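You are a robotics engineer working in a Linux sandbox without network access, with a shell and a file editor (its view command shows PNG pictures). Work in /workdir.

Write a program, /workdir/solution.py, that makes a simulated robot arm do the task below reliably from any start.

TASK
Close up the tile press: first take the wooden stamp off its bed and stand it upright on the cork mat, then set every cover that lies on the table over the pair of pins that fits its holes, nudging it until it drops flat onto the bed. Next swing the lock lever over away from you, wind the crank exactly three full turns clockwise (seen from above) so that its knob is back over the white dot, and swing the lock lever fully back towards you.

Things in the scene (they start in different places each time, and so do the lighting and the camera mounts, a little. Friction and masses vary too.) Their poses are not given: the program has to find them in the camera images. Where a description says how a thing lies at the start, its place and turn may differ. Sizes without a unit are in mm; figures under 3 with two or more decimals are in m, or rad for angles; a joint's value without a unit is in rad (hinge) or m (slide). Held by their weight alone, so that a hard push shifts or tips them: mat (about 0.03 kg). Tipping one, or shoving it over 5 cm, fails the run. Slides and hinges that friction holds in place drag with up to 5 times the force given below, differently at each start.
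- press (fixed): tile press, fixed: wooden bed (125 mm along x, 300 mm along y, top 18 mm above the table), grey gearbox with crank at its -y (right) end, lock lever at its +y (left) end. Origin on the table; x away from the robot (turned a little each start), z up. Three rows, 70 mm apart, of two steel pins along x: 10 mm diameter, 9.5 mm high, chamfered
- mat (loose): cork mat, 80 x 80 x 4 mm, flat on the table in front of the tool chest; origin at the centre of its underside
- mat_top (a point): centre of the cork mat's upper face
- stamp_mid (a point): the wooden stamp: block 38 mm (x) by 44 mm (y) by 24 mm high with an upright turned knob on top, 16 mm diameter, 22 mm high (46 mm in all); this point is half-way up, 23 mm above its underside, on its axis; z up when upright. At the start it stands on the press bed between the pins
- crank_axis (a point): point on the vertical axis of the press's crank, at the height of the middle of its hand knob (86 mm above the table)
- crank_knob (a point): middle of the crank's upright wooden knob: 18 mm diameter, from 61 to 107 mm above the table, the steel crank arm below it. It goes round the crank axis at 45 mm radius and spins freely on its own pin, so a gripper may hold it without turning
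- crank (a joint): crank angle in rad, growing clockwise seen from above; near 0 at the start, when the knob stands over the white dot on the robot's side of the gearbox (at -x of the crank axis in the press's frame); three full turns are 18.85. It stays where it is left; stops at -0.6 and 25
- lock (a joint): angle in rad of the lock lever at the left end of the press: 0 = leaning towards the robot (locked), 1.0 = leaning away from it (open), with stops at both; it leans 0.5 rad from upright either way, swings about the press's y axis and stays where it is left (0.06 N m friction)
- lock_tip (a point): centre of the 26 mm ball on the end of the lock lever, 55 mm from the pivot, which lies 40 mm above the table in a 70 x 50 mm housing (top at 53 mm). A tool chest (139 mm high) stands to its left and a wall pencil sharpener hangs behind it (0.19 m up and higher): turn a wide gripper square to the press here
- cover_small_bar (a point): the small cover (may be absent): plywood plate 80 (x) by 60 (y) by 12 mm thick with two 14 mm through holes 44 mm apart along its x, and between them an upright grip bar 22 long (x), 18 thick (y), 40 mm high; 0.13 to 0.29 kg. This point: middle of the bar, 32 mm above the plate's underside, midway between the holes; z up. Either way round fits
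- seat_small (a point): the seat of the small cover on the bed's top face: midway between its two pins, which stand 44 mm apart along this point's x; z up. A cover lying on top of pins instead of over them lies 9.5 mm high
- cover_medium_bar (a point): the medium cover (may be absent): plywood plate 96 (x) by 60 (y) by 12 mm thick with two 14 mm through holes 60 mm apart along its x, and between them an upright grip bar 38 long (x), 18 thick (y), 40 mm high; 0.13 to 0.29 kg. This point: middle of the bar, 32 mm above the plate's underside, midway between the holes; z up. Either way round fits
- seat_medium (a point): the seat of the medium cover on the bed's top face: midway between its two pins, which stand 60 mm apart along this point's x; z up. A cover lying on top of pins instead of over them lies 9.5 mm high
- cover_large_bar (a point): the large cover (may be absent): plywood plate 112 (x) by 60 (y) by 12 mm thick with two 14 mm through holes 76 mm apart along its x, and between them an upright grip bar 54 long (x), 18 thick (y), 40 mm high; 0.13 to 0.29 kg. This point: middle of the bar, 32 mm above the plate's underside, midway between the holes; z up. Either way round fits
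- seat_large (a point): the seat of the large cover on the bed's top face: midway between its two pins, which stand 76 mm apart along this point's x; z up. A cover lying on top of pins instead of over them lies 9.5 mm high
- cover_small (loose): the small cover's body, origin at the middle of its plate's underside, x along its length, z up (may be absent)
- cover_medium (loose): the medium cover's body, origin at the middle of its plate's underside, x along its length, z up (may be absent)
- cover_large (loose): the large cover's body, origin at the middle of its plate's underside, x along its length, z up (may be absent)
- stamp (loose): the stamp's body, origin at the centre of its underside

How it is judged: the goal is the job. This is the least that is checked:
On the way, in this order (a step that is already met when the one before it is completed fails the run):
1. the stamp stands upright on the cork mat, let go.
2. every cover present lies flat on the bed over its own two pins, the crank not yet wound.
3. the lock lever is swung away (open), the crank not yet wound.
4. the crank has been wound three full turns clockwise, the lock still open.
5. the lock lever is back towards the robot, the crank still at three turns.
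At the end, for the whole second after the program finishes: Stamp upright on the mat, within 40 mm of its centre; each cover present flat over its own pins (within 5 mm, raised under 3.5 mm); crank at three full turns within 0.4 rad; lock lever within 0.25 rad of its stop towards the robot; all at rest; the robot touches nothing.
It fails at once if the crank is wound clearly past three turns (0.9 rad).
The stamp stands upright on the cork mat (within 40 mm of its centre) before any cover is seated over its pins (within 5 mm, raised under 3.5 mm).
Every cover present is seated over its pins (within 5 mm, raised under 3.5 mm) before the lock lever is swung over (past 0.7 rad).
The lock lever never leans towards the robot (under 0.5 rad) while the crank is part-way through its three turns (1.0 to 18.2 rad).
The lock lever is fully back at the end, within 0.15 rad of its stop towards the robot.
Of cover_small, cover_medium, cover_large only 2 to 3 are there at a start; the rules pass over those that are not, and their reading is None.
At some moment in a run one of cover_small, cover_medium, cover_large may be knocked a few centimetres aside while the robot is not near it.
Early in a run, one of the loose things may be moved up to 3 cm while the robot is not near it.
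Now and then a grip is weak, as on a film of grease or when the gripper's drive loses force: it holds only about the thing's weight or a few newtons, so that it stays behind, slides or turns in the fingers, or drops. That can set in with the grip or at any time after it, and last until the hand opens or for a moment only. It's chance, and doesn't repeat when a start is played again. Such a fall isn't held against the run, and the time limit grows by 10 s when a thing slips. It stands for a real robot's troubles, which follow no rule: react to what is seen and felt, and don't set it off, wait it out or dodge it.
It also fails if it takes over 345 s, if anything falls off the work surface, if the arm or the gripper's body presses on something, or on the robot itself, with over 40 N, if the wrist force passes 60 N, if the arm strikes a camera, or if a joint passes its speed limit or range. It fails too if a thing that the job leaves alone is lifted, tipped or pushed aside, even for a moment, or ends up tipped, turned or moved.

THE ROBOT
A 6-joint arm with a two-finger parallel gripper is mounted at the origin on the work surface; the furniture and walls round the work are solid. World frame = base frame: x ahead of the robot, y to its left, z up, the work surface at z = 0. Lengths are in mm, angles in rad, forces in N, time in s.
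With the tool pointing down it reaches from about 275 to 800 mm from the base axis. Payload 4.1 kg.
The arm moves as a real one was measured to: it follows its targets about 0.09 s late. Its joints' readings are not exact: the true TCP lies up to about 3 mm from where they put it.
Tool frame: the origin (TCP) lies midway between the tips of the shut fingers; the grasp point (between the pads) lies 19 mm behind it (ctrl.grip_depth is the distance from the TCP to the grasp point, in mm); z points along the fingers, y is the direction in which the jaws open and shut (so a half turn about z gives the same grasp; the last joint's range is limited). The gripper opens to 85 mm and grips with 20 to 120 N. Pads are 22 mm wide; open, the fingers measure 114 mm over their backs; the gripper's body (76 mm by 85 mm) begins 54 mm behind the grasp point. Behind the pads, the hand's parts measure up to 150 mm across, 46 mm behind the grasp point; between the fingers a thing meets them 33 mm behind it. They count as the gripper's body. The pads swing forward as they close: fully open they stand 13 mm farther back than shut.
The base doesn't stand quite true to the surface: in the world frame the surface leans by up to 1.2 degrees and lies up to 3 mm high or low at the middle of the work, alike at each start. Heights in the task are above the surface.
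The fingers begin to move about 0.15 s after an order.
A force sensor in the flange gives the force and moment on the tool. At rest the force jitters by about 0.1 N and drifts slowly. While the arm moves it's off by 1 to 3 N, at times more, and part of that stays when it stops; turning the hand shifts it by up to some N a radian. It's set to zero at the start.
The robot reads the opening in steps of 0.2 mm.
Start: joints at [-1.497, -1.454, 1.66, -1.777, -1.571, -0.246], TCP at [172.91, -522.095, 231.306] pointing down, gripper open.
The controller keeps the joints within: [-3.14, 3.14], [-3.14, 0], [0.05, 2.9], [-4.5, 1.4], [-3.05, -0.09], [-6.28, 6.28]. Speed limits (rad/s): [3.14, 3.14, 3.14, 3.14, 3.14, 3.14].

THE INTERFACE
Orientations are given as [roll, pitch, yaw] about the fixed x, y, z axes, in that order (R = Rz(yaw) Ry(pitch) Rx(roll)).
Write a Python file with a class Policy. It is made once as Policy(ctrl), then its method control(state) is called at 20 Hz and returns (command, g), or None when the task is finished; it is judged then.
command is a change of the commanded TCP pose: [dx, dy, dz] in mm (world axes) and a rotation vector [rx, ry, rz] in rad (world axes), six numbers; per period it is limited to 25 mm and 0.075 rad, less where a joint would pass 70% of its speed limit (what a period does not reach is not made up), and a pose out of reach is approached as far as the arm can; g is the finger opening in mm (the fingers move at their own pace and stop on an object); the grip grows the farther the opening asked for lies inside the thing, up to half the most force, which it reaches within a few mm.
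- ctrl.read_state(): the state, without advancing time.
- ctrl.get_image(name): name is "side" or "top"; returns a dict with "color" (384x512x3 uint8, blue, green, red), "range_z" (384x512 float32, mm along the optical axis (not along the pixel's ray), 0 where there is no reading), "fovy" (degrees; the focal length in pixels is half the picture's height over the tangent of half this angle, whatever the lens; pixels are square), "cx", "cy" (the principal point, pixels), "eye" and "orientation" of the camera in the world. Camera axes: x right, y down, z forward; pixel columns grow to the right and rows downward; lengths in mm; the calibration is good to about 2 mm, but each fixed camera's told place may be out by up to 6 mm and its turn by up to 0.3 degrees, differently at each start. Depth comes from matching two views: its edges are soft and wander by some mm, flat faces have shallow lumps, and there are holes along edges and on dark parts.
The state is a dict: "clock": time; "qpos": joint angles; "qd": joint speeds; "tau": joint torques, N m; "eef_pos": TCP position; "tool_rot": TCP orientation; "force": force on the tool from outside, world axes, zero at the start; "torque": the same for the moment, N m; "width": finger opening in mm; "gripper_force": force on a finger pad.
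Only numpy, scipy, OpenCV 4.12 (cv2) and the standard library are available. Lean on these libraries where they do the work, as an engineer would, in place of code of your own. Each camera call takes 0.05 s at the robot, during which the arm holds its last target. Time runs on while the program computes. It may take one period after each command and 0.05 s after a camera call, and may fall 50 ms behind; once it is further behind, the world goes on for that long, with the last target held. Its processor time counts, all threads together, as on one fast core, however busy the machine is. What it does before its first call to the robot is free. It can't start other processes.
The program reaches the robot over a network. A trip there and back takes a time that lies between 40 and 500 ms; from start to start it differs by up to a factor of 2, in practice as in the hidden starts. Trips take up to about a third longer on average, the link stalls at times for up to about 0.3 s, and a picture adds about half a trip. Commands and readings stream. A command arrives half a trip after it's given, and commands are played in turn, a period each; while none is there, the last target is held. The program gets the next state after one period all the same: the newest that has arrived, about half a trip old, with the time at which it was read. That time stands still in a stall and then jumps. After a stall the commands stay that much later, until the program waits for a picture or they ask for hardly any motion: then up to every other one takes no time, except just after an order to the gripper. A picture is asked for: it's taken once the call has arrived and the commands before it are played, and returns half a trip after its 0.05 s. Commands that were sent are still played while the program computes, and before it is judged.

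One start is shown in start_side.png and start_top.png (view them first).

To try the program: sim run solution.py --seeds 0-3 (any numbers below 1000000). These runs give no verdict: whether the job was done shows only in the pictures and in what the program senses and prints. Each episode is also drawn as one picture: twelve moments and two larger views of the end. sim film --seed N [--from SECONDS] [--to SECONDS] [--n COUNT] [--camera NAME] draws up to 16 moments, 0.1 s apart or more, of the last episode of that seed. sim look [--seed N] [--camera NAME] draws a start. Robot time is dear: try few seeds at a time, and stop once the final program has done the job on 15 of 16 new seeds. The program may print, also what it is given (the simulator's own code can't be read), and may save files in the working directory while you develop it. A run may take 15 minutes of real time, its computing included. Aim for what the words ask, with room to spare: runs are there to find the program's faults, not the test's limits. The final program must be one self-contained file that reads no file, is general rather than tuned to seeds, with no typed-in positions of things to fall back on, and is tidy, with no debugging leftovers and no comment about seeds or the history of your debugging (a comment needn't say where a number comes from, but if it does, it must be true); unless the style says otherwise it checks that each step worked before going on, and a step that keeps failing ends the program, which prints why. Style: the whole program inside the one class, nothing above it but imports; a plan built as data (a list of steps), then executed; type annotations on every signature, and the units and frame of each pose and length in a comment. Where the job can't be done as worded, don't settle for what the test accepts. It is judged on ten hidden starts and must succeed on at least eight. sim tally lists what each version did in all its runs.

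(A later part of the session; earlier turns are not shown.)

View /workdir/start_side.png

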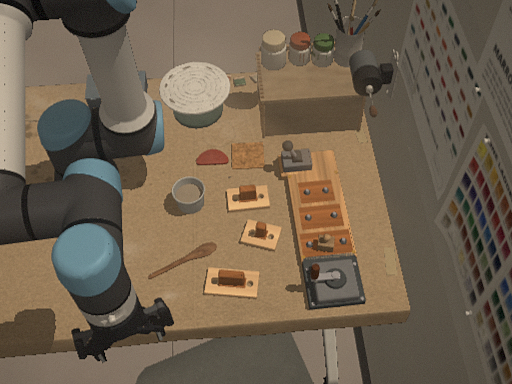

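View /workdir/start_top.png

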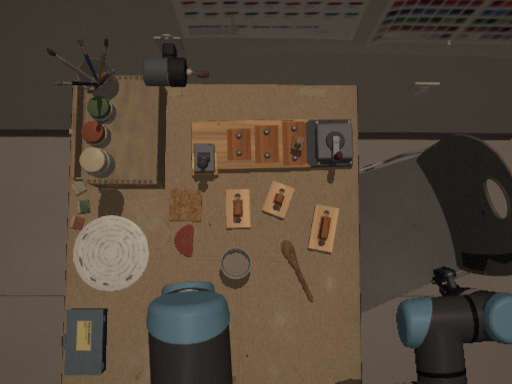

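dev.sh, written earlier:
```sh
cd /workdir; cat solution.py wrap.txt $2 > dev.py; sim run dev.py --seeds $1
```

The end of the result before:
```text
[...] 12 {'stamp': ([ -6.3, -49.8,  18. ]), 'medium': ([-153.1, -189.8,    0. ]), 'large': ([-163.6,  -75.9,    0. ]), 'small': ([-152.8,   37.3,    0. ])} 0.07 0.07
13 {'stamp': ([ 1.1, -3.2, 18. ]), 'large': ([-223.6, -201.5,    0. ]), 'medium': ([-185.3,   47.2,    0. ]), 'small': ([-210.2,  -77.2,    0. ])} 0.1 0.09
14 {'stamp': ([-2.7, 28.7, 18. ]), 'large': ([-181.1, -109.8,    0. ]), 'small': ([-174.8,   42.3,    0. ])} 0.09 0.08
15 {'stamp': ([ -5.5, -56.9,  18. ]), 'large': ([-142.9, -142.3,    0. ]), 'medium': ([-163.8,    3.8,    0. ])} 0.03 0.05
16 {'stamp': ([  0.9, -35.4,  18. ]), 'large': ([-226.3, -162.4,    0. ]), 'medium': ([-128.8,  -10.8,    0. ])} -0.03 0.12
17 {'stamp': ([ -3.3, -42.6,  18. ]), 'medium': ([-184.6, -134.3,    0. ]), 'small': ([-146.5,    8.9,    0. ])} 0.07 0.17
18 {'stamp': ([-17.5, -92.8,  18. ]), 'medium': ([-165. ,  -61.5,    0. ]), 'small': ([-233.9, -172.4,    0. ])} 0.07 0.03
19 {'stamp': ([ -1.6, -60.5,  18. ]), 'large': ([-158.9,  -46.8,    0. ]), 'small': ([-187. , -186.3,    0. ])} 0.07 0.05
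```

```bash
cd /workdir; time bash dev.sh 0
```

```text
seed 0: ran (208.42 s, 2.64 s of it while the program computed)
  peaks (forces smoothed over 0.04 s; joint_speed as a share of its limit): {'wrist_N': 30.71, 'joint_speed': 0.54}
  printed:
    log 754331758
         look 0 mat [-165.5  156.8] sta [ 17.3 -45.9  51.4  18. ] med [-142.2   24.9    5.5    0. ] lar [-157.9  -95.3    1.3    0. ] sma [-220.1 -198.5   18.8    0. ] crank 0.02 lock 0.12
         dist 1 0 False
         creep [ 0  0 -1] 15.81 of 22 t 5.6-12.9 gf 5.4
         creep [-0.1 -1.   0. ] 10.95 of 22 t 13.2-16.9 gf 1.9
         creep [-1.   0.1  0. ] 8.27 of 22 t 19.7-23.0 gf 1.9
         press [ 541.5 -135.2   -0.1] shift [-3.9  0.5] [-2.3 -0.6] dz -1.7 slope [-0.59, 0.56]
     24.4 s  locate the press by touch: carried out
         dist 74 12 False
         creep [ 0  0 -1] 5.29 of 10 t 34.2-37.0 gf 1.4
     37.8 s  stand the stamp on the mat: carried out
         look 1 mat [-165.4  156.8] sta [-165.6  157.4   52.6    4. ] med [-142.1   24.8    5.5    0. ] lar [-157.7  -95.4    1.3    0. ] crank 0.05 lock 0.10
         look 2 mat [-165.4  156.8] sta [-165.5  157.3   51.9    4. ] med [-142.3   25.     5.4    0. ] lar [-157.9  -97.     0.9    0. ] sma [-288.9 -194.2   20.8    0. ] crank 0.09 lock 0.12
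         dist 48 4 False
         creep [ 0  0 -1] 11.73 of 16.5 t 54.7-59.6 gf 23.0
     60.3 s  seat the small cover: carried out
         look 3 mat [-165.5  156.8] sta [-165.2  157.2   53.1    4. ] sma [ 0.3 69.5 -0.9 18. ] med [-142.1   24.9    5.4    0. ] lar [-158.   -95.3    1.3    0. ] crank 0.05 lock 0.10
         dist 0 0 False
         creep [ 0  0 -1] 11.23 of 16.5 t 74.1-78.6 gf 22.8
     79.4 s  seat the medium cover: carried out
         look 4 mat [-165.4  156.8] sta [-165.6  157.4   52.6    4. ] sma [ 0.3 69.2 -0.9 18. ] med [ 0.2 -0.1 -0.9 18. ] lar [-157.9  -95.5    1.3    0. ] crank 0.07 lock 0.10
         dist 15 0 False
         creep [ 0  0 -1] 11.32 of 16.5 t 92.6-97.5 gf 22.5
     98.3 s  seat the large cover: carried out
         look 5 mat [-165.5  156.8] sta [-165.1  157.2   53.1    4. ] sma [ 0.5 69.5 -0.9 18. ] med [ 0.1 -0.2 -0.9 18. ] lar [  1.  -69.6  -0.8  18. ] crank 0.03 lock 0.10
         creep [ 0.9 -0.1 -0.5] 8.65 of 13 t 107.4-110.8 gf 7.5
    112.6 s  open the lock: carried out
         look 6 mat [-165.5  156.8] sta [-165.4  157.2   51.4    4. ] sma [ 0.5 69.3 -0.9 18. ] med [ 0.4 -0.2 -0.9 18. ] lar [  0.9 -69.5  -0.8  18. ] crank 0.05 lock 0.99
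    160.2 s  wind the crank: carried out
         look 7 mat [-165.5  156.8] sta [-165.4  157.4   52.6    4. ] sma [ 0.4 69.4 -1.  18. ] med [ 0.2 -0.2 -0.9 18. ] lar [  0.9 -69.7  -0.8  18. ] crank 18.92 lock 0.99
         creep [-0.9  0.1 -0.5] None of 13 t 169.1-185.6 gf 4.1
    187.5 s  close the lock: its stop was not felt
         look 8 mat [-165.4  156.8] sta [-165.6  157.3   51.4    4. ] sma [ 0.4 69.5 -0.9 18. ] med [ 0.1 -0.2 -0.9 18. ] lar [  0.9 -69.5  -0.8  18. ] crank 18.90 lock 0.05
         creep [-0.9  0.1 -0.5] 7.37 of 13 t 196.2-201.8 gf 3.7
    203.6 s  close the lock: carried out
         look 9 mat [-165.5  156.8] sta [-165.7  157.3   52.6    4. ] sma [ 0.5 69.5 -1.  18. ] med [ 0.2 -0.2 -0.9 18. ] lar [  1.1 -69.5  -0.8  18. ] crank 18.94 lock 0.02
    205.6 s  every step is checked and done
seed 0 drawn, picture: /workdir/pics/film_24_0.png
1 run

real	6m51.141s
user	0m0.055s
sys	0m0.011s
```

View /workdir/pics/film_24_0.png

```bash
cd /workdir; L=logs/754331758.txt; r(){ awk -v a=$1 -v b=$2 -v n=$3 '$2>a&&$2<b&&NR%n==0' $L; echo; }; r 16.2 17.6 1; r 104 112 4; r 165 173 4; r 196 203 5; r 119 132 6
```

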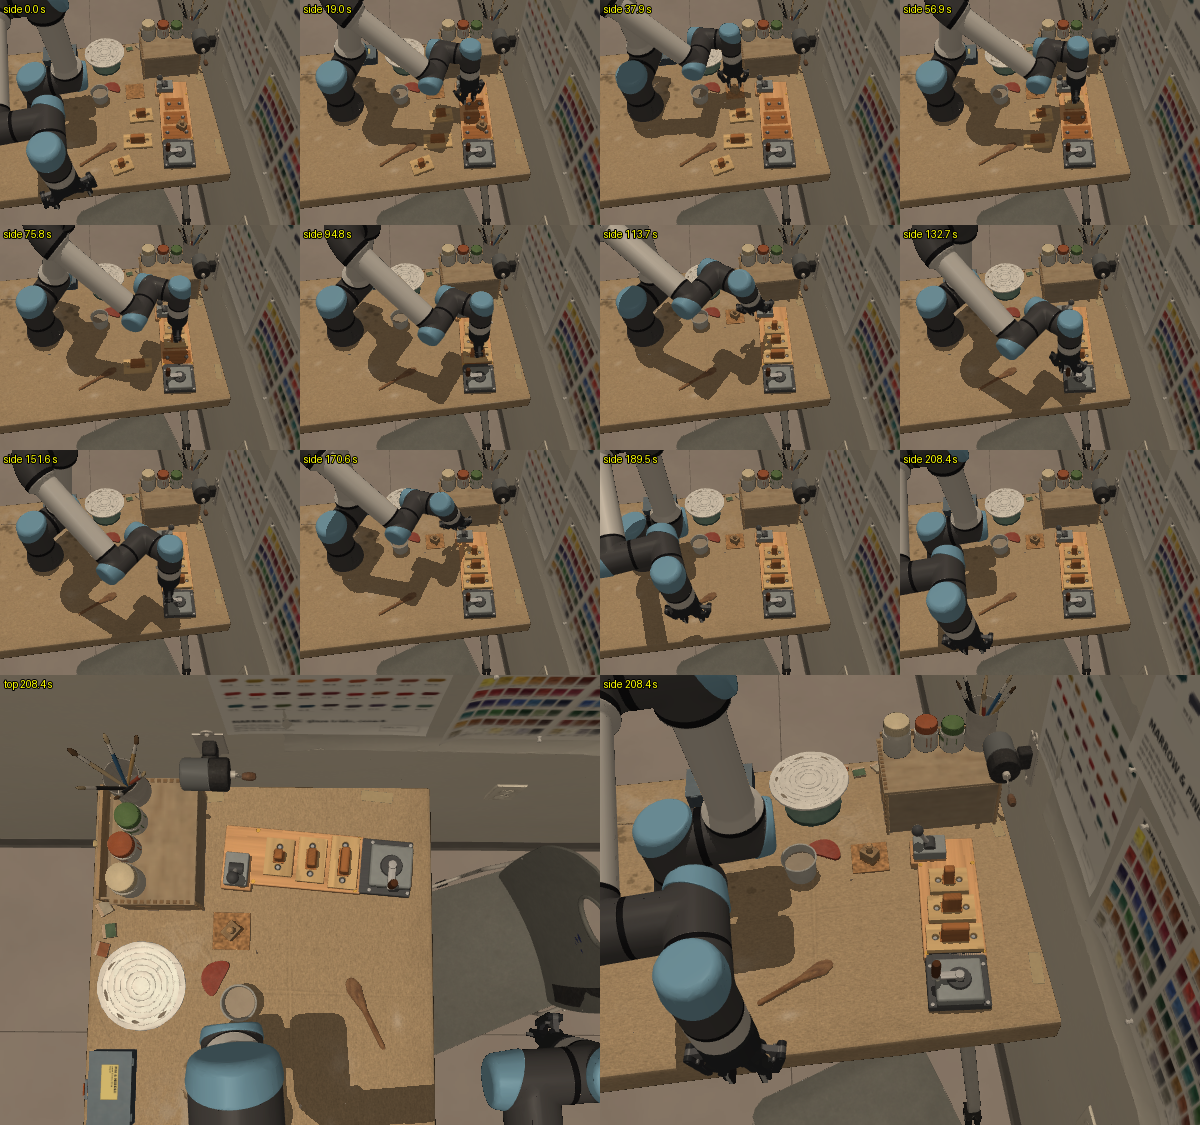

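```text
creep 16.22 520.63 -75.05 18.48 -0.09 34.00 520.75 -73.75 18.48 34.00 0.00 -6.00 -1.65 -0.17 -0.31
creep 16.26 520.61 -75.22 18.48 -0.09 34.00 520.73 -73.93 18.48 34.00 0.00 -5.88 -1.55 -0.19 -0.31
creep 16.27 520.61 -75.30 18.48 -0.09 34.00 520.72 -74.00 18.49 34.00 0.00 -5.94 -1.68 -0.03 -0.31
creep 16.32 520.59 -75.47 18.48 -0.09 34.00 520.72 -74.17 18.50 34.00 0.00 -6.33 -1.77 0.01 -0.31
creep 16.39 520.58 -75.68 18.48 -0.09 34.00 520.69 -74.39 18.47 34.00 0.00 -6.33 -1.80 0.00 -0.31
creep 16.40 520.57 -75.73 18.48 -0.09 34.00 520.68 -74.43 18.48 34.00 0.00 -6.51 -1.88 -0.24 -0.31
creep 16.51 520.55 -75.98 18.48 -0.09 34.00 520.65 -74.84 18.49 34.00 0.00 -5.89 -1.49 -0.36 -0.31
creep 16.55 520.53 -76.23 18.48 -0.09 34.00 520.64 -74.97 18.49 34.00 0.00 -5.95 -1.33 -0.20 -0.31
creep 16.60 520.51 -76.44 18.48 -0.09 34.00 520.62 -75.15 18.49 34.00 0.00 -5.84 -1.75 -0.05 -0.32
creep 16.65 520.50 -76.55 18.48 -0.09 34.00 520.62 -75.26 18.48 34.00 0.00 -5.97 -1.46 -0.27 -0.32
creep 16.69 520.49 -76.70 18.48 -0.09 34.00 520.59 -75.40 18.48 34.00 0.00 -6.23 -1.27 -0.45 -0.32
creep 16.76 520.47 -76.92 18.48 -0.09 34.00 520.57 -75.63 18.47 34.00 0.00 -6.07 -1.30 -0.48 -0.32
creep 16.79 520.46 -77.02 18.48 -0.09 34.00 520.58 -75.73 18.50 34.00 0.01 -6.05 -1.70 -0.92 -0.32
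creep 16.84 520.45 -77.15 18.48 -0.09 34.00 520.56 -75.86 18.48 34.00 0.65 -5.50 -0.21 -0.45 -0.32
creep 16.91 520.55 -75.98 18.48 -0.09 34.00 520.56 -75.98 18.47 34.00 1.56 -5.28 1.29 0.21 -0.32
- 16.94 520.57 -75.80 18.68 -0.09 34.00 520.56 -76.04 18.46 34.00 1.92 -5.68 1.97 0.19 -0.32
- 17.00 520.61 -75.25 19.28 -0.09 34.00 520.55 -76.08 18.45 34.00 2.39 -5.33 2.80 0.58 -0.32
- 17.05 520.69 -74.35 20.26 -0.09 34.00 520.54 -76.16 18.44 34.00 2.89 -5.17 3.80 0.80 -0.32
- 17.08 520.79 -73.15 21.57 -0.09 34.00 520.54 -76.20 18.44 34.00 3.27 -5.07 4.72 1.23 -0.32
- 17.17 520.92 -71.68 23.16 -0.09 34.00 520.55 -76.26 18.45 34.00 3.87 -5.19 5.61 1.43 -0.32
- 17.22 521.06 -70.01 24.99 -0.09 34.00 520.56 -75.96 18.45 34.00 2.11 -5.30 2.35 0.38 -0.32
- 17.26 521.21 -68.33 26.81 -0.09 34.00 520.56 -75.81 18.53 34.00 0.81 -5.29 -0.32 -0.75 -0.32
- 17.31 521.33 -66.86 28.40 -0.09 34.00 520.53 -75.59 18.75 34.00 0.00 -6.25 -2.20 -0.61 -0.32
- 17.36 521.44 -65.66 29.71 -0.09 34.00 520.58 -75.13 19.35 34.00 0.00 -6.13 -2.62 -0.63 -0.32
- 17.39 521.51 -64.76 30.69 -0.09 34.00 520.64 -74.67 19.88 34.00 0.00 -5.42 -3.02 -0.54 -0.31
- 17.44 521.56 -64.21 31.29 -0.09 34.00 520.70 -73.71 20.91 34.00 0.00 -6.17 -3.34 -1.02 -0.31
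- 17.46 521.58 -64.03 31.49 -0.09 34.00 520.74 -73.32 21.34 34.00 0.00 -6.31 -3.11 -0.95 -0.31
- 17.51 521.57 -64.03 31.49 -0.09 34.00 520.84 -71.96 22.82 34.00 0.00 -6.03 -3.58 -1.36 -0.31

- 104.18 483.17 4.48 135.17 -1.66 48.00 462.87 -30.25 144.03 47.94 0.00 0.95 0.33 2.43 0.91
- 104.38 486.56 9.39 123.83 -1.66 48.00 480.60 0.76 138.48 47.94 0.00 2.67 0.20 2.29 1.08
- 104.59 490.73 15.42 109.87 -1.66 48.00 483.57 4.96 134.10 47.94 0.00 1.89 -1.80 3.05 1.10
- 104.78 494.86 21.38 96.06 -1.66 48.00 486.73 9.50 123.49 47.94 0.00 1.07 -1.08 2.99 1.12
- 104.94 497.74 25.55 86.42 -1.66 48.00 490.16 14.51 111.91 47.94 0.00 1.60 -1.26 2.92 1.14
- 105.19 498.15 26.14 85.06 -1.66 29.00 495.22 21.91 94.83 47.94 0.00 1.59 -0.58 2.90 1.16
- 105.38 498.15 26.14 85.06 -1.66 29.00 497.62 25.53 86.48 47.94 0.00 2.41 -0.77 2.27 1.17
- 105.60 498.15 26.14 85.06 -1.66 29.00 498.12 26.15 85.05 40.97 0.00 2.19 -1.16 2.54 1.17
- 105.77 498.15 26.14 85.06 -1.66 29.00 498.14 26.15 85.07 29.07 0.00 2.29 -0.93 2.52 1.17
- 105.99 499.59 26.02 85.63 -1.66 29.00 498.16 26.13 85.09 29.07 0.00 2.27 -0.86 2.44 1.17
- 106.19 505.17 25.53 87.41 -1.66 29.00 498.16 26.14 85.07 29.07 0.00 2.19 -0.94 2.53 1.17
- 106.39 512.26 24.92 88.77 -1.66 29.00 499.74 26.08 85.56 29.07 3.68 -7.74 -1.30 8.41 1.18
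- 106.58 519.49 24.30 89.17 -1.66 29.00 505.07 25.67 87.34 29.07 3.05 -5.67 -0.19 7.79 1.18
- 106.78 526.71 23.68 88.60 -1.66 29.00 512.48 25.04 88.72 29.07 2.50 -4.54 -0.29 6.29 1.19
- 106.98 533.80 23.07 87.10 -1.66 29.00 519.76 24.41 89.09 29.07 2.16 -4.06 -0.32 6.50 1.20
- 107.17 539.38 22.59 85.19 -1.66 29.00 526.69 23.80 88.52 29.07 1.95 -2.71 -0.41 5.73 1.20
creep 107.40 540.83 22.47 84.59 -1.66 29.00 534.59 23.09 86.77 29.07 1.78 -2.98 -0.00 5.35 1.21
creep 107.58 540.83 22.47 84.59 -1.66 29.00 539.33 22.69 85.11 29.07 1.68 -3.06 -0.41 5.86 1.21
creep 107.78 541.26 22.43 84.34 -1.66 29.00 540.65 22.58 84.54 29.07 1.64 -2.79 -0.39 5.60 1.22
creep 107.94 541.85 22.38 84.02 -1.66 29.00 540.66 22.59 84.54 29.07 1.66 -3.23 -0.30 5.12 1.22
creep 108.19 542.35 22.34 83.73 -1.66 29.00 541.27 22.53 84.22 29.07 1.65 -3.31 -0.52 6.02 1.22
creep 108.40 542.96 22.28 83.39 -1.66 29.00 541.77 22.47 83.93 29.07 1.64 -3.25 0.03 5.78 1.22
creep 108.58 543.49 22.24 83.10 -1.66 29.00 542.30 22.43 83.67 29.07 1.64 -3.44 -0.45 6.09 1.22
creep 108.78 544.03 22.19 82.79 -1.66 29.00 542.83 22.38 83.34 29.07 1.63 -3.14 -0.66 5.70 1.22
creep 109.00 544.66 22.14 82.44 -1.66 29.00 543.46 22.35 83.00 29.07 1.63 -2.83 -0.48 5.54 1.22
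creep 109.18 545.12 22.10 82.18 -1.66 29.00 543.92 22.31 82.75 29.07 1.63 -3.19 -0.90 5.66 1.22
creep 109.39 545.82 22.04 81.79 -1.66 29.00 544.63 22.24 82.39 29.07 1.74 -2.45 -0.40 5.32 1.22
creep 109.57 546.23 22.00 81.56 -1.66 29.00 545.04 22.21 82.18 29.07 1.85 -2.86 0.14 5.97 1.22
creep 109.78 546.93 21.94 81.17 -1.66 29.00 545.76 22.15 81.84 29.07 2.10 -2.78 -0.06 6.54 1.22
creep 109.99 547.38 21.90 80.92 -1.66 29.00 546.22 22.12 81.61 29.07 2.27 -2.72 -0.06 6.48 1.22
creep 110.19 548.10 21.84 80.52 -1.66 29.00 546.96 22.05 81.27 29.07 2.55 -2.82 -0.10 7.01 1.22
creep 110.38 548.58 21.80 80.25 -1.66 29.00 547.47 22.02 81.05 29.07 2.62 -2.39 0.04 7.38 1.22
creep 110.58 549.22 21.75 79.89 -1.66 29.00 547.99 21.88 80.52 29.07 3.96 -4.90 -1.19 7.38 1.22
- 110.78 548.32 21.82 80.39 -1.66 29.00 548.38 21.89 80.26 29.07 7.54 -11.03 -1.62 13.44 1.22
- 110.96 546.93 21.94 81.17 -1.66 29.00 548.72 21.91 80.02 29.07 12.00 -19.20 -2.16 20.32 1.22
- 111.20 546.64 21.97 81.33 -1.66 40.00 547.94 21.86 80.57 29.07 3.58 -3.98 -1.29 7.00 1.22
- 111.39 546.64 21.97 81.33 -1.66 40.00 546.84 21.92 81.24 29.07 0.00 2.05 -0.42 2.37 1.22
- 111.59 546.64 21.97 81.33 -1.66 40.00 546.64 21.96 81.34 36.04 0.00 1.82 -0.83 2.46 1.22
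- 111.79 546.64 21.97 81.33 -1.66 40.00 546.63 21.98 81.33 39.95 0.00 2.01 -0.77 2.09 1.22

- 165.05 424.12 -154.80 163.81 -4.33 48.00 349.20 -264.96 184.04 47.94 0.00 0.57 -11.64 -0.75 2.89
- 165.24 465.81 -93.84 152.61 -4.52 48.00 388.93 -206.96 173.36 47.94 0.00 -1.41 -10.87 -1.14 3.18
- 165.46 505.77 -35.42 141.87 -4.69 48.00 434.09 -140.99 161.22 47.94 0.00 -2.70 -10.17 -1.19 3.53
- 165.64 528.38 -2.36 135.80 -4.79 48.00 472.32 -85.17 151.00 47.94 0.00 -2.43 -9.88 -2.12 3.83
- 165.86 530.25 0.35 132.70 -4.80 48.00 512.78 -25.40 139.96 47.94 0.00 -2.52 -8.31 -1.89 4.16
- 166.03 533.43 4.95 122.06 -4.80 48.00 528.11 -2.35 135.63 47.94 0.00 -3.88 -7.86 -2.99 4.28
- 166.25 537.34 10.61 108.96 -4.80 48.00 530.81 1.12 130.96 47.94 0.00 -4.09 -9.13 -1.88 4.30
- 166.43 541.25 16.27 95.87 -4.80 48.00 533.73 5.31 121.20 47.94 0.00 -3.79 -8.93 -1.97 4.31
- 166.65 544.43 20.87 85.23 -4.80 48.00 538.09 11.69 106.48 47.94 0.00 -3.91 -9.64 -2.62 4.33
- 166.82 545.28 22.08 82.41 -4.80 29.00 541.51 16.58 95.11 47.94 0.00 -3.98 -8.83 -2.81 4.35
- 167.04 545.28 22.08 82.41 -4.80 29.00 544.59 21.22 84.42 47.94 0.00 -3.34 -9.30 -2.32 4.36
- 167.22 545.28 22.08 82.41 -4.80 29.00 545.22 22.09 82.38 47.94 0.00 -3.53 -9.77 -1.96 4.36
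- 167.43 545.28 22.08 82.41 -4.80 29.00 545.27 22.07 82.41 29.07 0.00 -3.58 -9.55 -1.88 4.36
- 167.64 544.58 22.14 82.78 -4.80 29.00 545.27 22.08 82.40 29.07 0.00 -3.56 -9.86 -1.95 4.36
- 167.82 539.52 22.58 85.14 -4.80 29.00 545.26 22.09 82.40 29.07 0.00 -3.68 -9.67 -2.12 4.36
- 168.04 531.92 23.23 87.59 -4.80 29.00 543.97 22.16 83.07 29.07 1.22 -0.74 -9.28 -4.45 4.36
- 168.25 523.96 23.92 88.93 -4.80 29.00 538.66 22.59 86.17 29.07 3.42 3.00 -9.12 -0.26 4.36
- 168.45 515.91 24.61 89.09 -4.80 29.00 532.44 23.06 89.20 29.07 6.05 6.77 -9.38 7.80 4.35
- 168.62 507.93 25.30 88.06 -4.80 29.00 526.35 23.52 91.33 29.07 8.50 8.34 -9.87 18.29 4.34
- 168.85 500.95 25.90 86.13 -4.80 29.00 516.56 24.22 90.77 29.07 4.26 3.03 -10.52 7.42 4.33
- 169.05 498.15 26.14 85.06 -4.80 29.00 508.02 25.08 88.85 29.07 2.97 1.20 -9.85 4.38 4.32
creep 169.25 498.15 26.14 85.06 -4.80 29.00 501.22 25.73 86.71 29.07 2.40 0.56 -9.90 3.11 4.32
creep 169.45 498.15 26.14 85.06 -4.80 29.00 498.83 25.94 85.76 29.07 2.22 -0.73 -10.01 2.26 4.32
creep 169.47 498.15 26.14 85.06 -4.80 29.00 498.82 25.94 85.75 29.07 2.22 -0.40 -10.05 2.45 4.32
creep 169.82 498.15 26.14 85.06 -4.80 29.00 498.79 25.92 85.74 29.07 2.22 -0.61 -9.87 2.55 4.32
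creep 170.05 498.15 26.14 85.06 -4.80 29.00 498.78 25.92 85.74 29.07 2.22 -0.66 -10.17 2.53 4.32
creep 170.26 498.15 26.14 85.06 -4.80 29.00 498.78 25.94 85.73 29.07 2.22 -0.51 -10.10 2.74 4.32
creep 170.46 498.15 26.14 85.06 -4.80 29.00 498.78 25.95 85.74 29.07 2.22 -0.72 -10.18 2.75 4.32
creep 170.65 497.93 26.16 84.94 -4.80 29.00 498.79 25.95 85.74 29.07 2.22 -0.52 -9.98 2.65 4.32
creep 170.85 497.77 26.17 84.86 -4.80 29.00 498.79 25.95 85.74 29.07 2.22 -0.50 -9.71 2.60 4.32
creep 171.05 497.47 26.20 84.70 -4.80 29.00 498.47 25.97 85.56 29.07 2.20 -0.30 -9.56 2.34 4.31
creep 171.26 497.39 26.20 84.65 -4.80 29.00 498.40 25.98 85.54 29.07 2.20 -0.29 -9.79 2.36 4.31
creep 171.43 497.13 26.23 84.51 -4.80 29.00 498.12 26.00 85.39 29.07 2.19 -0.08 -9.57 2.34 4.31
creep 171.65 497.00 26.24 84.45 -4.80 29.00 498.00 26.02 85.31 29.07 2.19 -0.36 -9.57 2.52 4.31
creep 171.83 496.74 26.26 84.31 -4.80 29.00 497.73 26.03 85.17 29.07 2.17 -0.27 -9.73 2.61 4.31
creep 172.04 496.61 26.27 84.23 -4.80 29.00 497.59 26.06 85.10 29.07 2.17 -0.19 -9.75 2.84 4.31
creep 172.25 496.31 26.30 84.07 -4.80 29.00 497.30 26.09 84.93 29.07 2.14 -0.14 -9.68 2.28 4.31
creep 172.45 496.20 26.31 84.02 -4.80 29.00 497.19 26.10 84.87 29.07 2.16 -0.27 -9.74 2.77 4.31
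creep 172.61 495.95 26.33 83.88 -4.80 29.00 496.94 26.12 84.73 29.07 2.13 -0.21 -9.20 2.55 4.31
creep 172.84 495.83 26.34 83.82 -4.80 29.00 496.81 26.11 84.68 29.07 2.14 -0.52 -9.66 2.52 4.31

creep 196.18 498.15 26.14 85.06 -4.80 29.00 497.43 26.32 84.79 29.07 4.08 -14.10 -8.70 4.35 4.31
creep 196.38 498.15 26.14 85.06 -4.80 29.00 497.71 26.31 84.93 29.07 4.45 -15.15 -8.79 5.47 4.32
creep 196.68 498.15 26.14 85.06 -4.80 29.00 497.77 26.30 84.93 29.07 3.93 -13.38 -8.53 3.78 4.32
creep 196.91 498.15 26.14 85.06 -4.80 29.00 497.78 26.28 84.93 29.07 3.93 -13.48 -8.35 3.74 4.32
creep 197.16 498.15 26.14 85.06 -4.80 29.00 497.77 26.30 84.91 29.07 3.93 -13.63 -8.48 3.51 4.32
creep 197.42 498.15 26.14 85.06 -4.80 29.00 497.78 26.29 84.93 29.07 3.93 -13.70 -8.30 3.71 4.32
creep 197.66 498.15 26.14 85.06 -4.80 29.00 497.77 26.29 84.93 29.07 3.93 -13.58 -8.44 3.81 4.32
creep 197.88 497.05 26.23 84.47 -4.80 29.00 497.77 26.30 84.93 29.07 3.93 -13.56 -8.62 3.80 4.32
creep 198.18 496.24 26.30 84.04 -4.80 29.00 497.36 26.24 84.68 29.07 0.21 -4.67 -8.18 -2.17 4.31
creep 198.43 495.31 26.38 83.54 -4.80 29.00 496.43 26.30 84.14 29.07 0.00 -4.05 -8.42 -2.67 4.31
creep 198.68 494.58 26.45 83.15 -4.80 29.00 495.67 26.34 83.72 29.07 0.00 -3.77 -8.65 -2.65 4.31
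creep 198.92 493.88 26.51 82.77 -4.80 29.00 494.98 26.41 83.36 29.07 0.00 -3.58 -8.37 -2.54 4.31
creep 199.18 493.22 26.56 82.41 -4.80 29.00 494.30 26.45 83.03 29.07 1.14 -1.53 -8.65 -2.15 4.31
creep 199.40 492.82 26.60 82.20 -4.80 29.00 493.86 26.47 82.90 29.07 1.94 0.02 -8.69 -1.04 4.31
creep 199.68 492.44 26.63 82.00 -4.80 29.00 493.46 26.51 82.73 29.07 1.94 -0.26 -8.86 -0.17 4.31
creep 199.92 492.10 26.66 81.81 -4.80 29.00 493.09 26.52 82.58 29.07 1.94 -0.19 -8.58 1.04 4.31
creep 200.18 491.81 26.68 81.66 -4.80 29.00 492.78 26.56 82.45 29.07 1.94 -0.85 -8.56 1.83 4.31
creep 200.43 491.58 26.70 81.53 -4.80 29.00 492.53 26.58 82.35 29.07 1.93 -1.15 -8.94 2.94 4.31
creep 200.68 491.26 26.73 81.36 -4.80 29.00 492.22 26.59 82.17 29.07 1.92 -0.96 -8.65 2.07 4.31
creep 200.93 491.00 26.75 81.22 -4.80 29.00 491.96 26.62 82.02 29.07 1.91 -0.93 -8.85 2.45 4.31
creep 201.18 490.74 26.78 81.08 -4.80 29.00 491.69 26.64 81.89 29.07 2.15 -0.51 -8.65 2.19 4.31
creep 201.41 490.64 26.79 81.03 -4.80 29.00 491.57 26.64 81.87 29.07 3.04 1.40 -8.57 2.81 4.31
creep 201.67 490.59 26.79 81.00 -4.80 29.00 491.51 26.61 81.86 29.07 3.58 2.52 -8.50 2.34 4.31
- 201.93 492.82 26.60 82.20 -4.80 29.00 491.47 26.62 81.85 29.07 3.82 3.27 -8.49 2.66 4.31
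- 202.18 493.45 26.54 82.54 -4.80 40.00 492.07 26.67 81.85 29.07 0.00 -3.70 -8.69 -2.84 4.31
- 202.43 493.45 26.54 82.54 -4.80 40.00 493.41 26.56 82.51 29.07 0.00 -3.60 -8.39 -2.30 4.31
- 202.66 493.45 26.54 82.54 -4.80 40.00 493.45 26.55 82.53 39.95 0.00 -3.74 -8.59 -2.55 4.31
- 202.93 492.12 24.61 87.02 -4.80 40.00 493.44 26.55 82.53 39.95 0.00 -3.64 -8.38 -2.51 4.31

- 119.19 402.06 -355.65 159.46 1.82 42.00 367.04 -381.12 170.45 41.99 0.00 -5.66 -9.20 0.20 -2.35
- 119.51 426.57 -337.85 151.78 2.19 42.00 392.92 -362.32 162.34 41.99 0.00 -3.05 -10.81 0.88 -2.68
- 119.82 451.07 -320.05 144.09 2.56 42.00 418.10 -344.02 154.44 41.99 0.00 -2.13 -10.27 -0.45 -3.00
- 120.08 473.98 -303.41 136.91 2.91 42.00 439.20 -328.68 147.82 41.99 0.00 0.55 -9.95 -0.06 -3.27
- 120.41 480.08 -298.98 135.00 3.00 42.00 466.20 -309.08 139.38 41.99 0.00 2.45 -8.96 0.21 -3.62
- 120.72 480.08 -298.98 135.00 3.00 42.00 479.87 -299.07 135.03 41.99 0.00 3.64 -9.17 -0.04 -3.80
- 121.00 480.08 -298.98 122.68 3.00 42.00 480.08 -298.97 134.99 41.99 0.00 3.00 -9.04 0.08 -3.80
- 121.32 480.08 -298.98 99.41 3.00 42.00 480.12 -299.03 127.27 41.99 0.00 3.21 -8.53 0.54 -3.80
- 121.62 480.08 -298.98 77.48 3.00 42.00 480.08 -299.00 104.91 41.99 0.00 3.77 -7.74 0.30 -3.80
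- 121.92 480.08 -298.98 71.64 3.00 42.00 480.06 -298.95 81.46 41.99 0.00 3.16 -8.18 0.15 -3.80
- 122.21 480.08 -298.98 71.64 3.00 17.60 480.02 -298.92 71.68 41.99 0.00 3.65 -8.72 -0.46 -3.80
- 122.50 480.08 -298.98 71.64 3.00 17.60 480.08 -298.98 71.63 41.99 0.00 3.49 -9.03 -0.32 -3.80
- 122.81 480.08 -298.98 71.64 3.00 17.60 480.08 -299.68 71.96 17.68 6.21 2.56 -14.06 0.64 -3.80
- 123.12 480.73 -295.37 71.66 2.92 17.60 480.09 -299.67 71.97 17.68 6.24 2.89 -14.00 0.79 -3.80
- 123.42 485.73 -282.60 71.74 2.62 17.60 480.40 -297.60 71.97 17.68 6.24 1.48 -14.34 0.96 -3.75
- 123.72 495.05 -271.28 71.75 2.29 17.60 484.31 -285.67 71.99 17.68 6.28 -1.01 -14.82 2.61 -3.45
- 124.02 507.52 -263.57 71.70 1.96 17.60 492.48 -273.93 71.99 17.68 6.43 -6.65 -12.78 4.10 -3.10
- 124.31 521.81 -260.27 71.58 1.63 17.60 503.98 -265.20 71.92 17.68 6.63 -9.02 -7.39 6.76 -2.76
- 124.59 536.40 -261.74 71.42 1.31 17.60 517.29 -260.63 71.83 17.68 6.36 -10.44 -5.78 8.44 -2.43
- 124.88 549.75 -267.83 71.22 0.98 17.60 531.68 -260.55 71.75 17.68 5.62 -9.64 -3.06 7.73 -2.09
- 125.21 560.42 -277.88 71.02 0.65 17.60 546.19 -265.06 71.62 17.68 5.88 -9.44 0.40 8.71 -1.75
- 125.51 567.30 -290.83 70.82 0.32 17.60 558.01 -273.94 71.52 17.68 5.90 -6.93 2.46 8.18 -1.42
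- 125.81 569.65 -305.31 70.65 -0.00 17.60 566.33 -286.09 71.38 17.68 5.80 -5.03 4.14 7.15 -1.10
- 126.09 567.22 -319.77 70.54 -0.33 17.60 570.15 -299.49 71.27 17.68 5.74 -1.24 3.82 6.93 -0.81
- 126.40 560.27 -332.68 70.49 -0.66 17.60 569.44 -314.72 71.21 17.68 5.79 1.05 4.13 3.60 -0.49
- 126.69 549.53 -342.67 70.50 -0.98 17.60 564.17 -328.19 71.23 17.68 5.87 4.83 1.09 3.91 -0.19
- 127.02 536.15 -348.68 70.58 -1.31 17.60 553.60 -340.47 71.22 17.68 5.69 6.58 -0.55 2.68 0.14
- 127.33 521.55 -350.07 70.71 -1.64 17.60 540.23 -347.89 71.21 17.68 5.65 6.81 -1.51 2.47 0.45
- 127.62 507.28 -346.69 70.89 -1.97 17.60 526.08 -350.45 71.27 17.68 5.69 7.71 -2.38 2.58 0.75
- 127.91 494.86 -338.90 71.10 -2.29 17.60 511.89 -348.39 71.33 17.68 5.74 9.30 -3.50 1.56 1.06
- 128.21 485.60 -327.53 71.30 -2.62 17.60 498.80 -341.76 71.46 17.68 5.71 9.96 -5.59 1.12 1.37
- 128.50 480.48 -313.79 71.49 -2.95 17.60 488.81 -331.59 71.58 17.68 5.53 11.75 -5.87 -0.62 1.69
- 128.82 479.75 -302.27 71.61 -3.21 17.60 481.85 -317.97 71.77 17.68 4.80 9.41 -11.32 -1.54 2.05
- 129.11 479.82 -301.32 71.62 -3.23 17.60 480.04 -305.25 71.91 17.68 4.94 8.69 -13.68 -2.36 2.35
- 129.41 479.82 -301.32 71.62 -3.23 17.60 480.16 -301.93 71.94 17.68 4.98 9.02 -14.18 -1.97 2.43
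- 129.70 479.82 -301.32 71.62 -3.23 17.60 480.16 -301.92 71.93 17.68 4.98 8.77 -13.82 -1.87 2.43
- 130.01 479.82 -301.32 71.62 -3.23 17.60 480.16 -301.92 71.93 17.68 4.98 9.10 -14.00 -1.72 2.43
- 130.32 479.82 -301.32 71.62 -3.23 17.60 480.15 -301.91 71.91 17.68 4.98 8.93 -13.94 -2.00 2.43
- 130.62 479.82 -301.32 71.62 -3.23 35.68 480.15 -301.93 71.92 17.68 4.98 8.94 -14.12 -1.99 2.43
- 130.89 479.82 -301.32 71.62 -3.23 35.68 480.15 -301.91 71.91 17.68 4.98 9.05 -14.10 -1.80 2.43
- 131.19 479.82 -301.32 71.62 -3.23 35.68 479.81 -301.32 71.62 35.70 0.00 4.42 -7.80 0.05 2.43
- 131.51 479.82 -301.32 71.62 -3.03 35.68 479.82 -301.31 71.62 35.70 0.00 4.18 -7.91 0.01 2.43
- 131.82 479.82 -301.32 71.62 -2.66 35.68 479.82 -301.35 71.65 35.70 0.00 3.76 -7.93 -0.23 2.30
```

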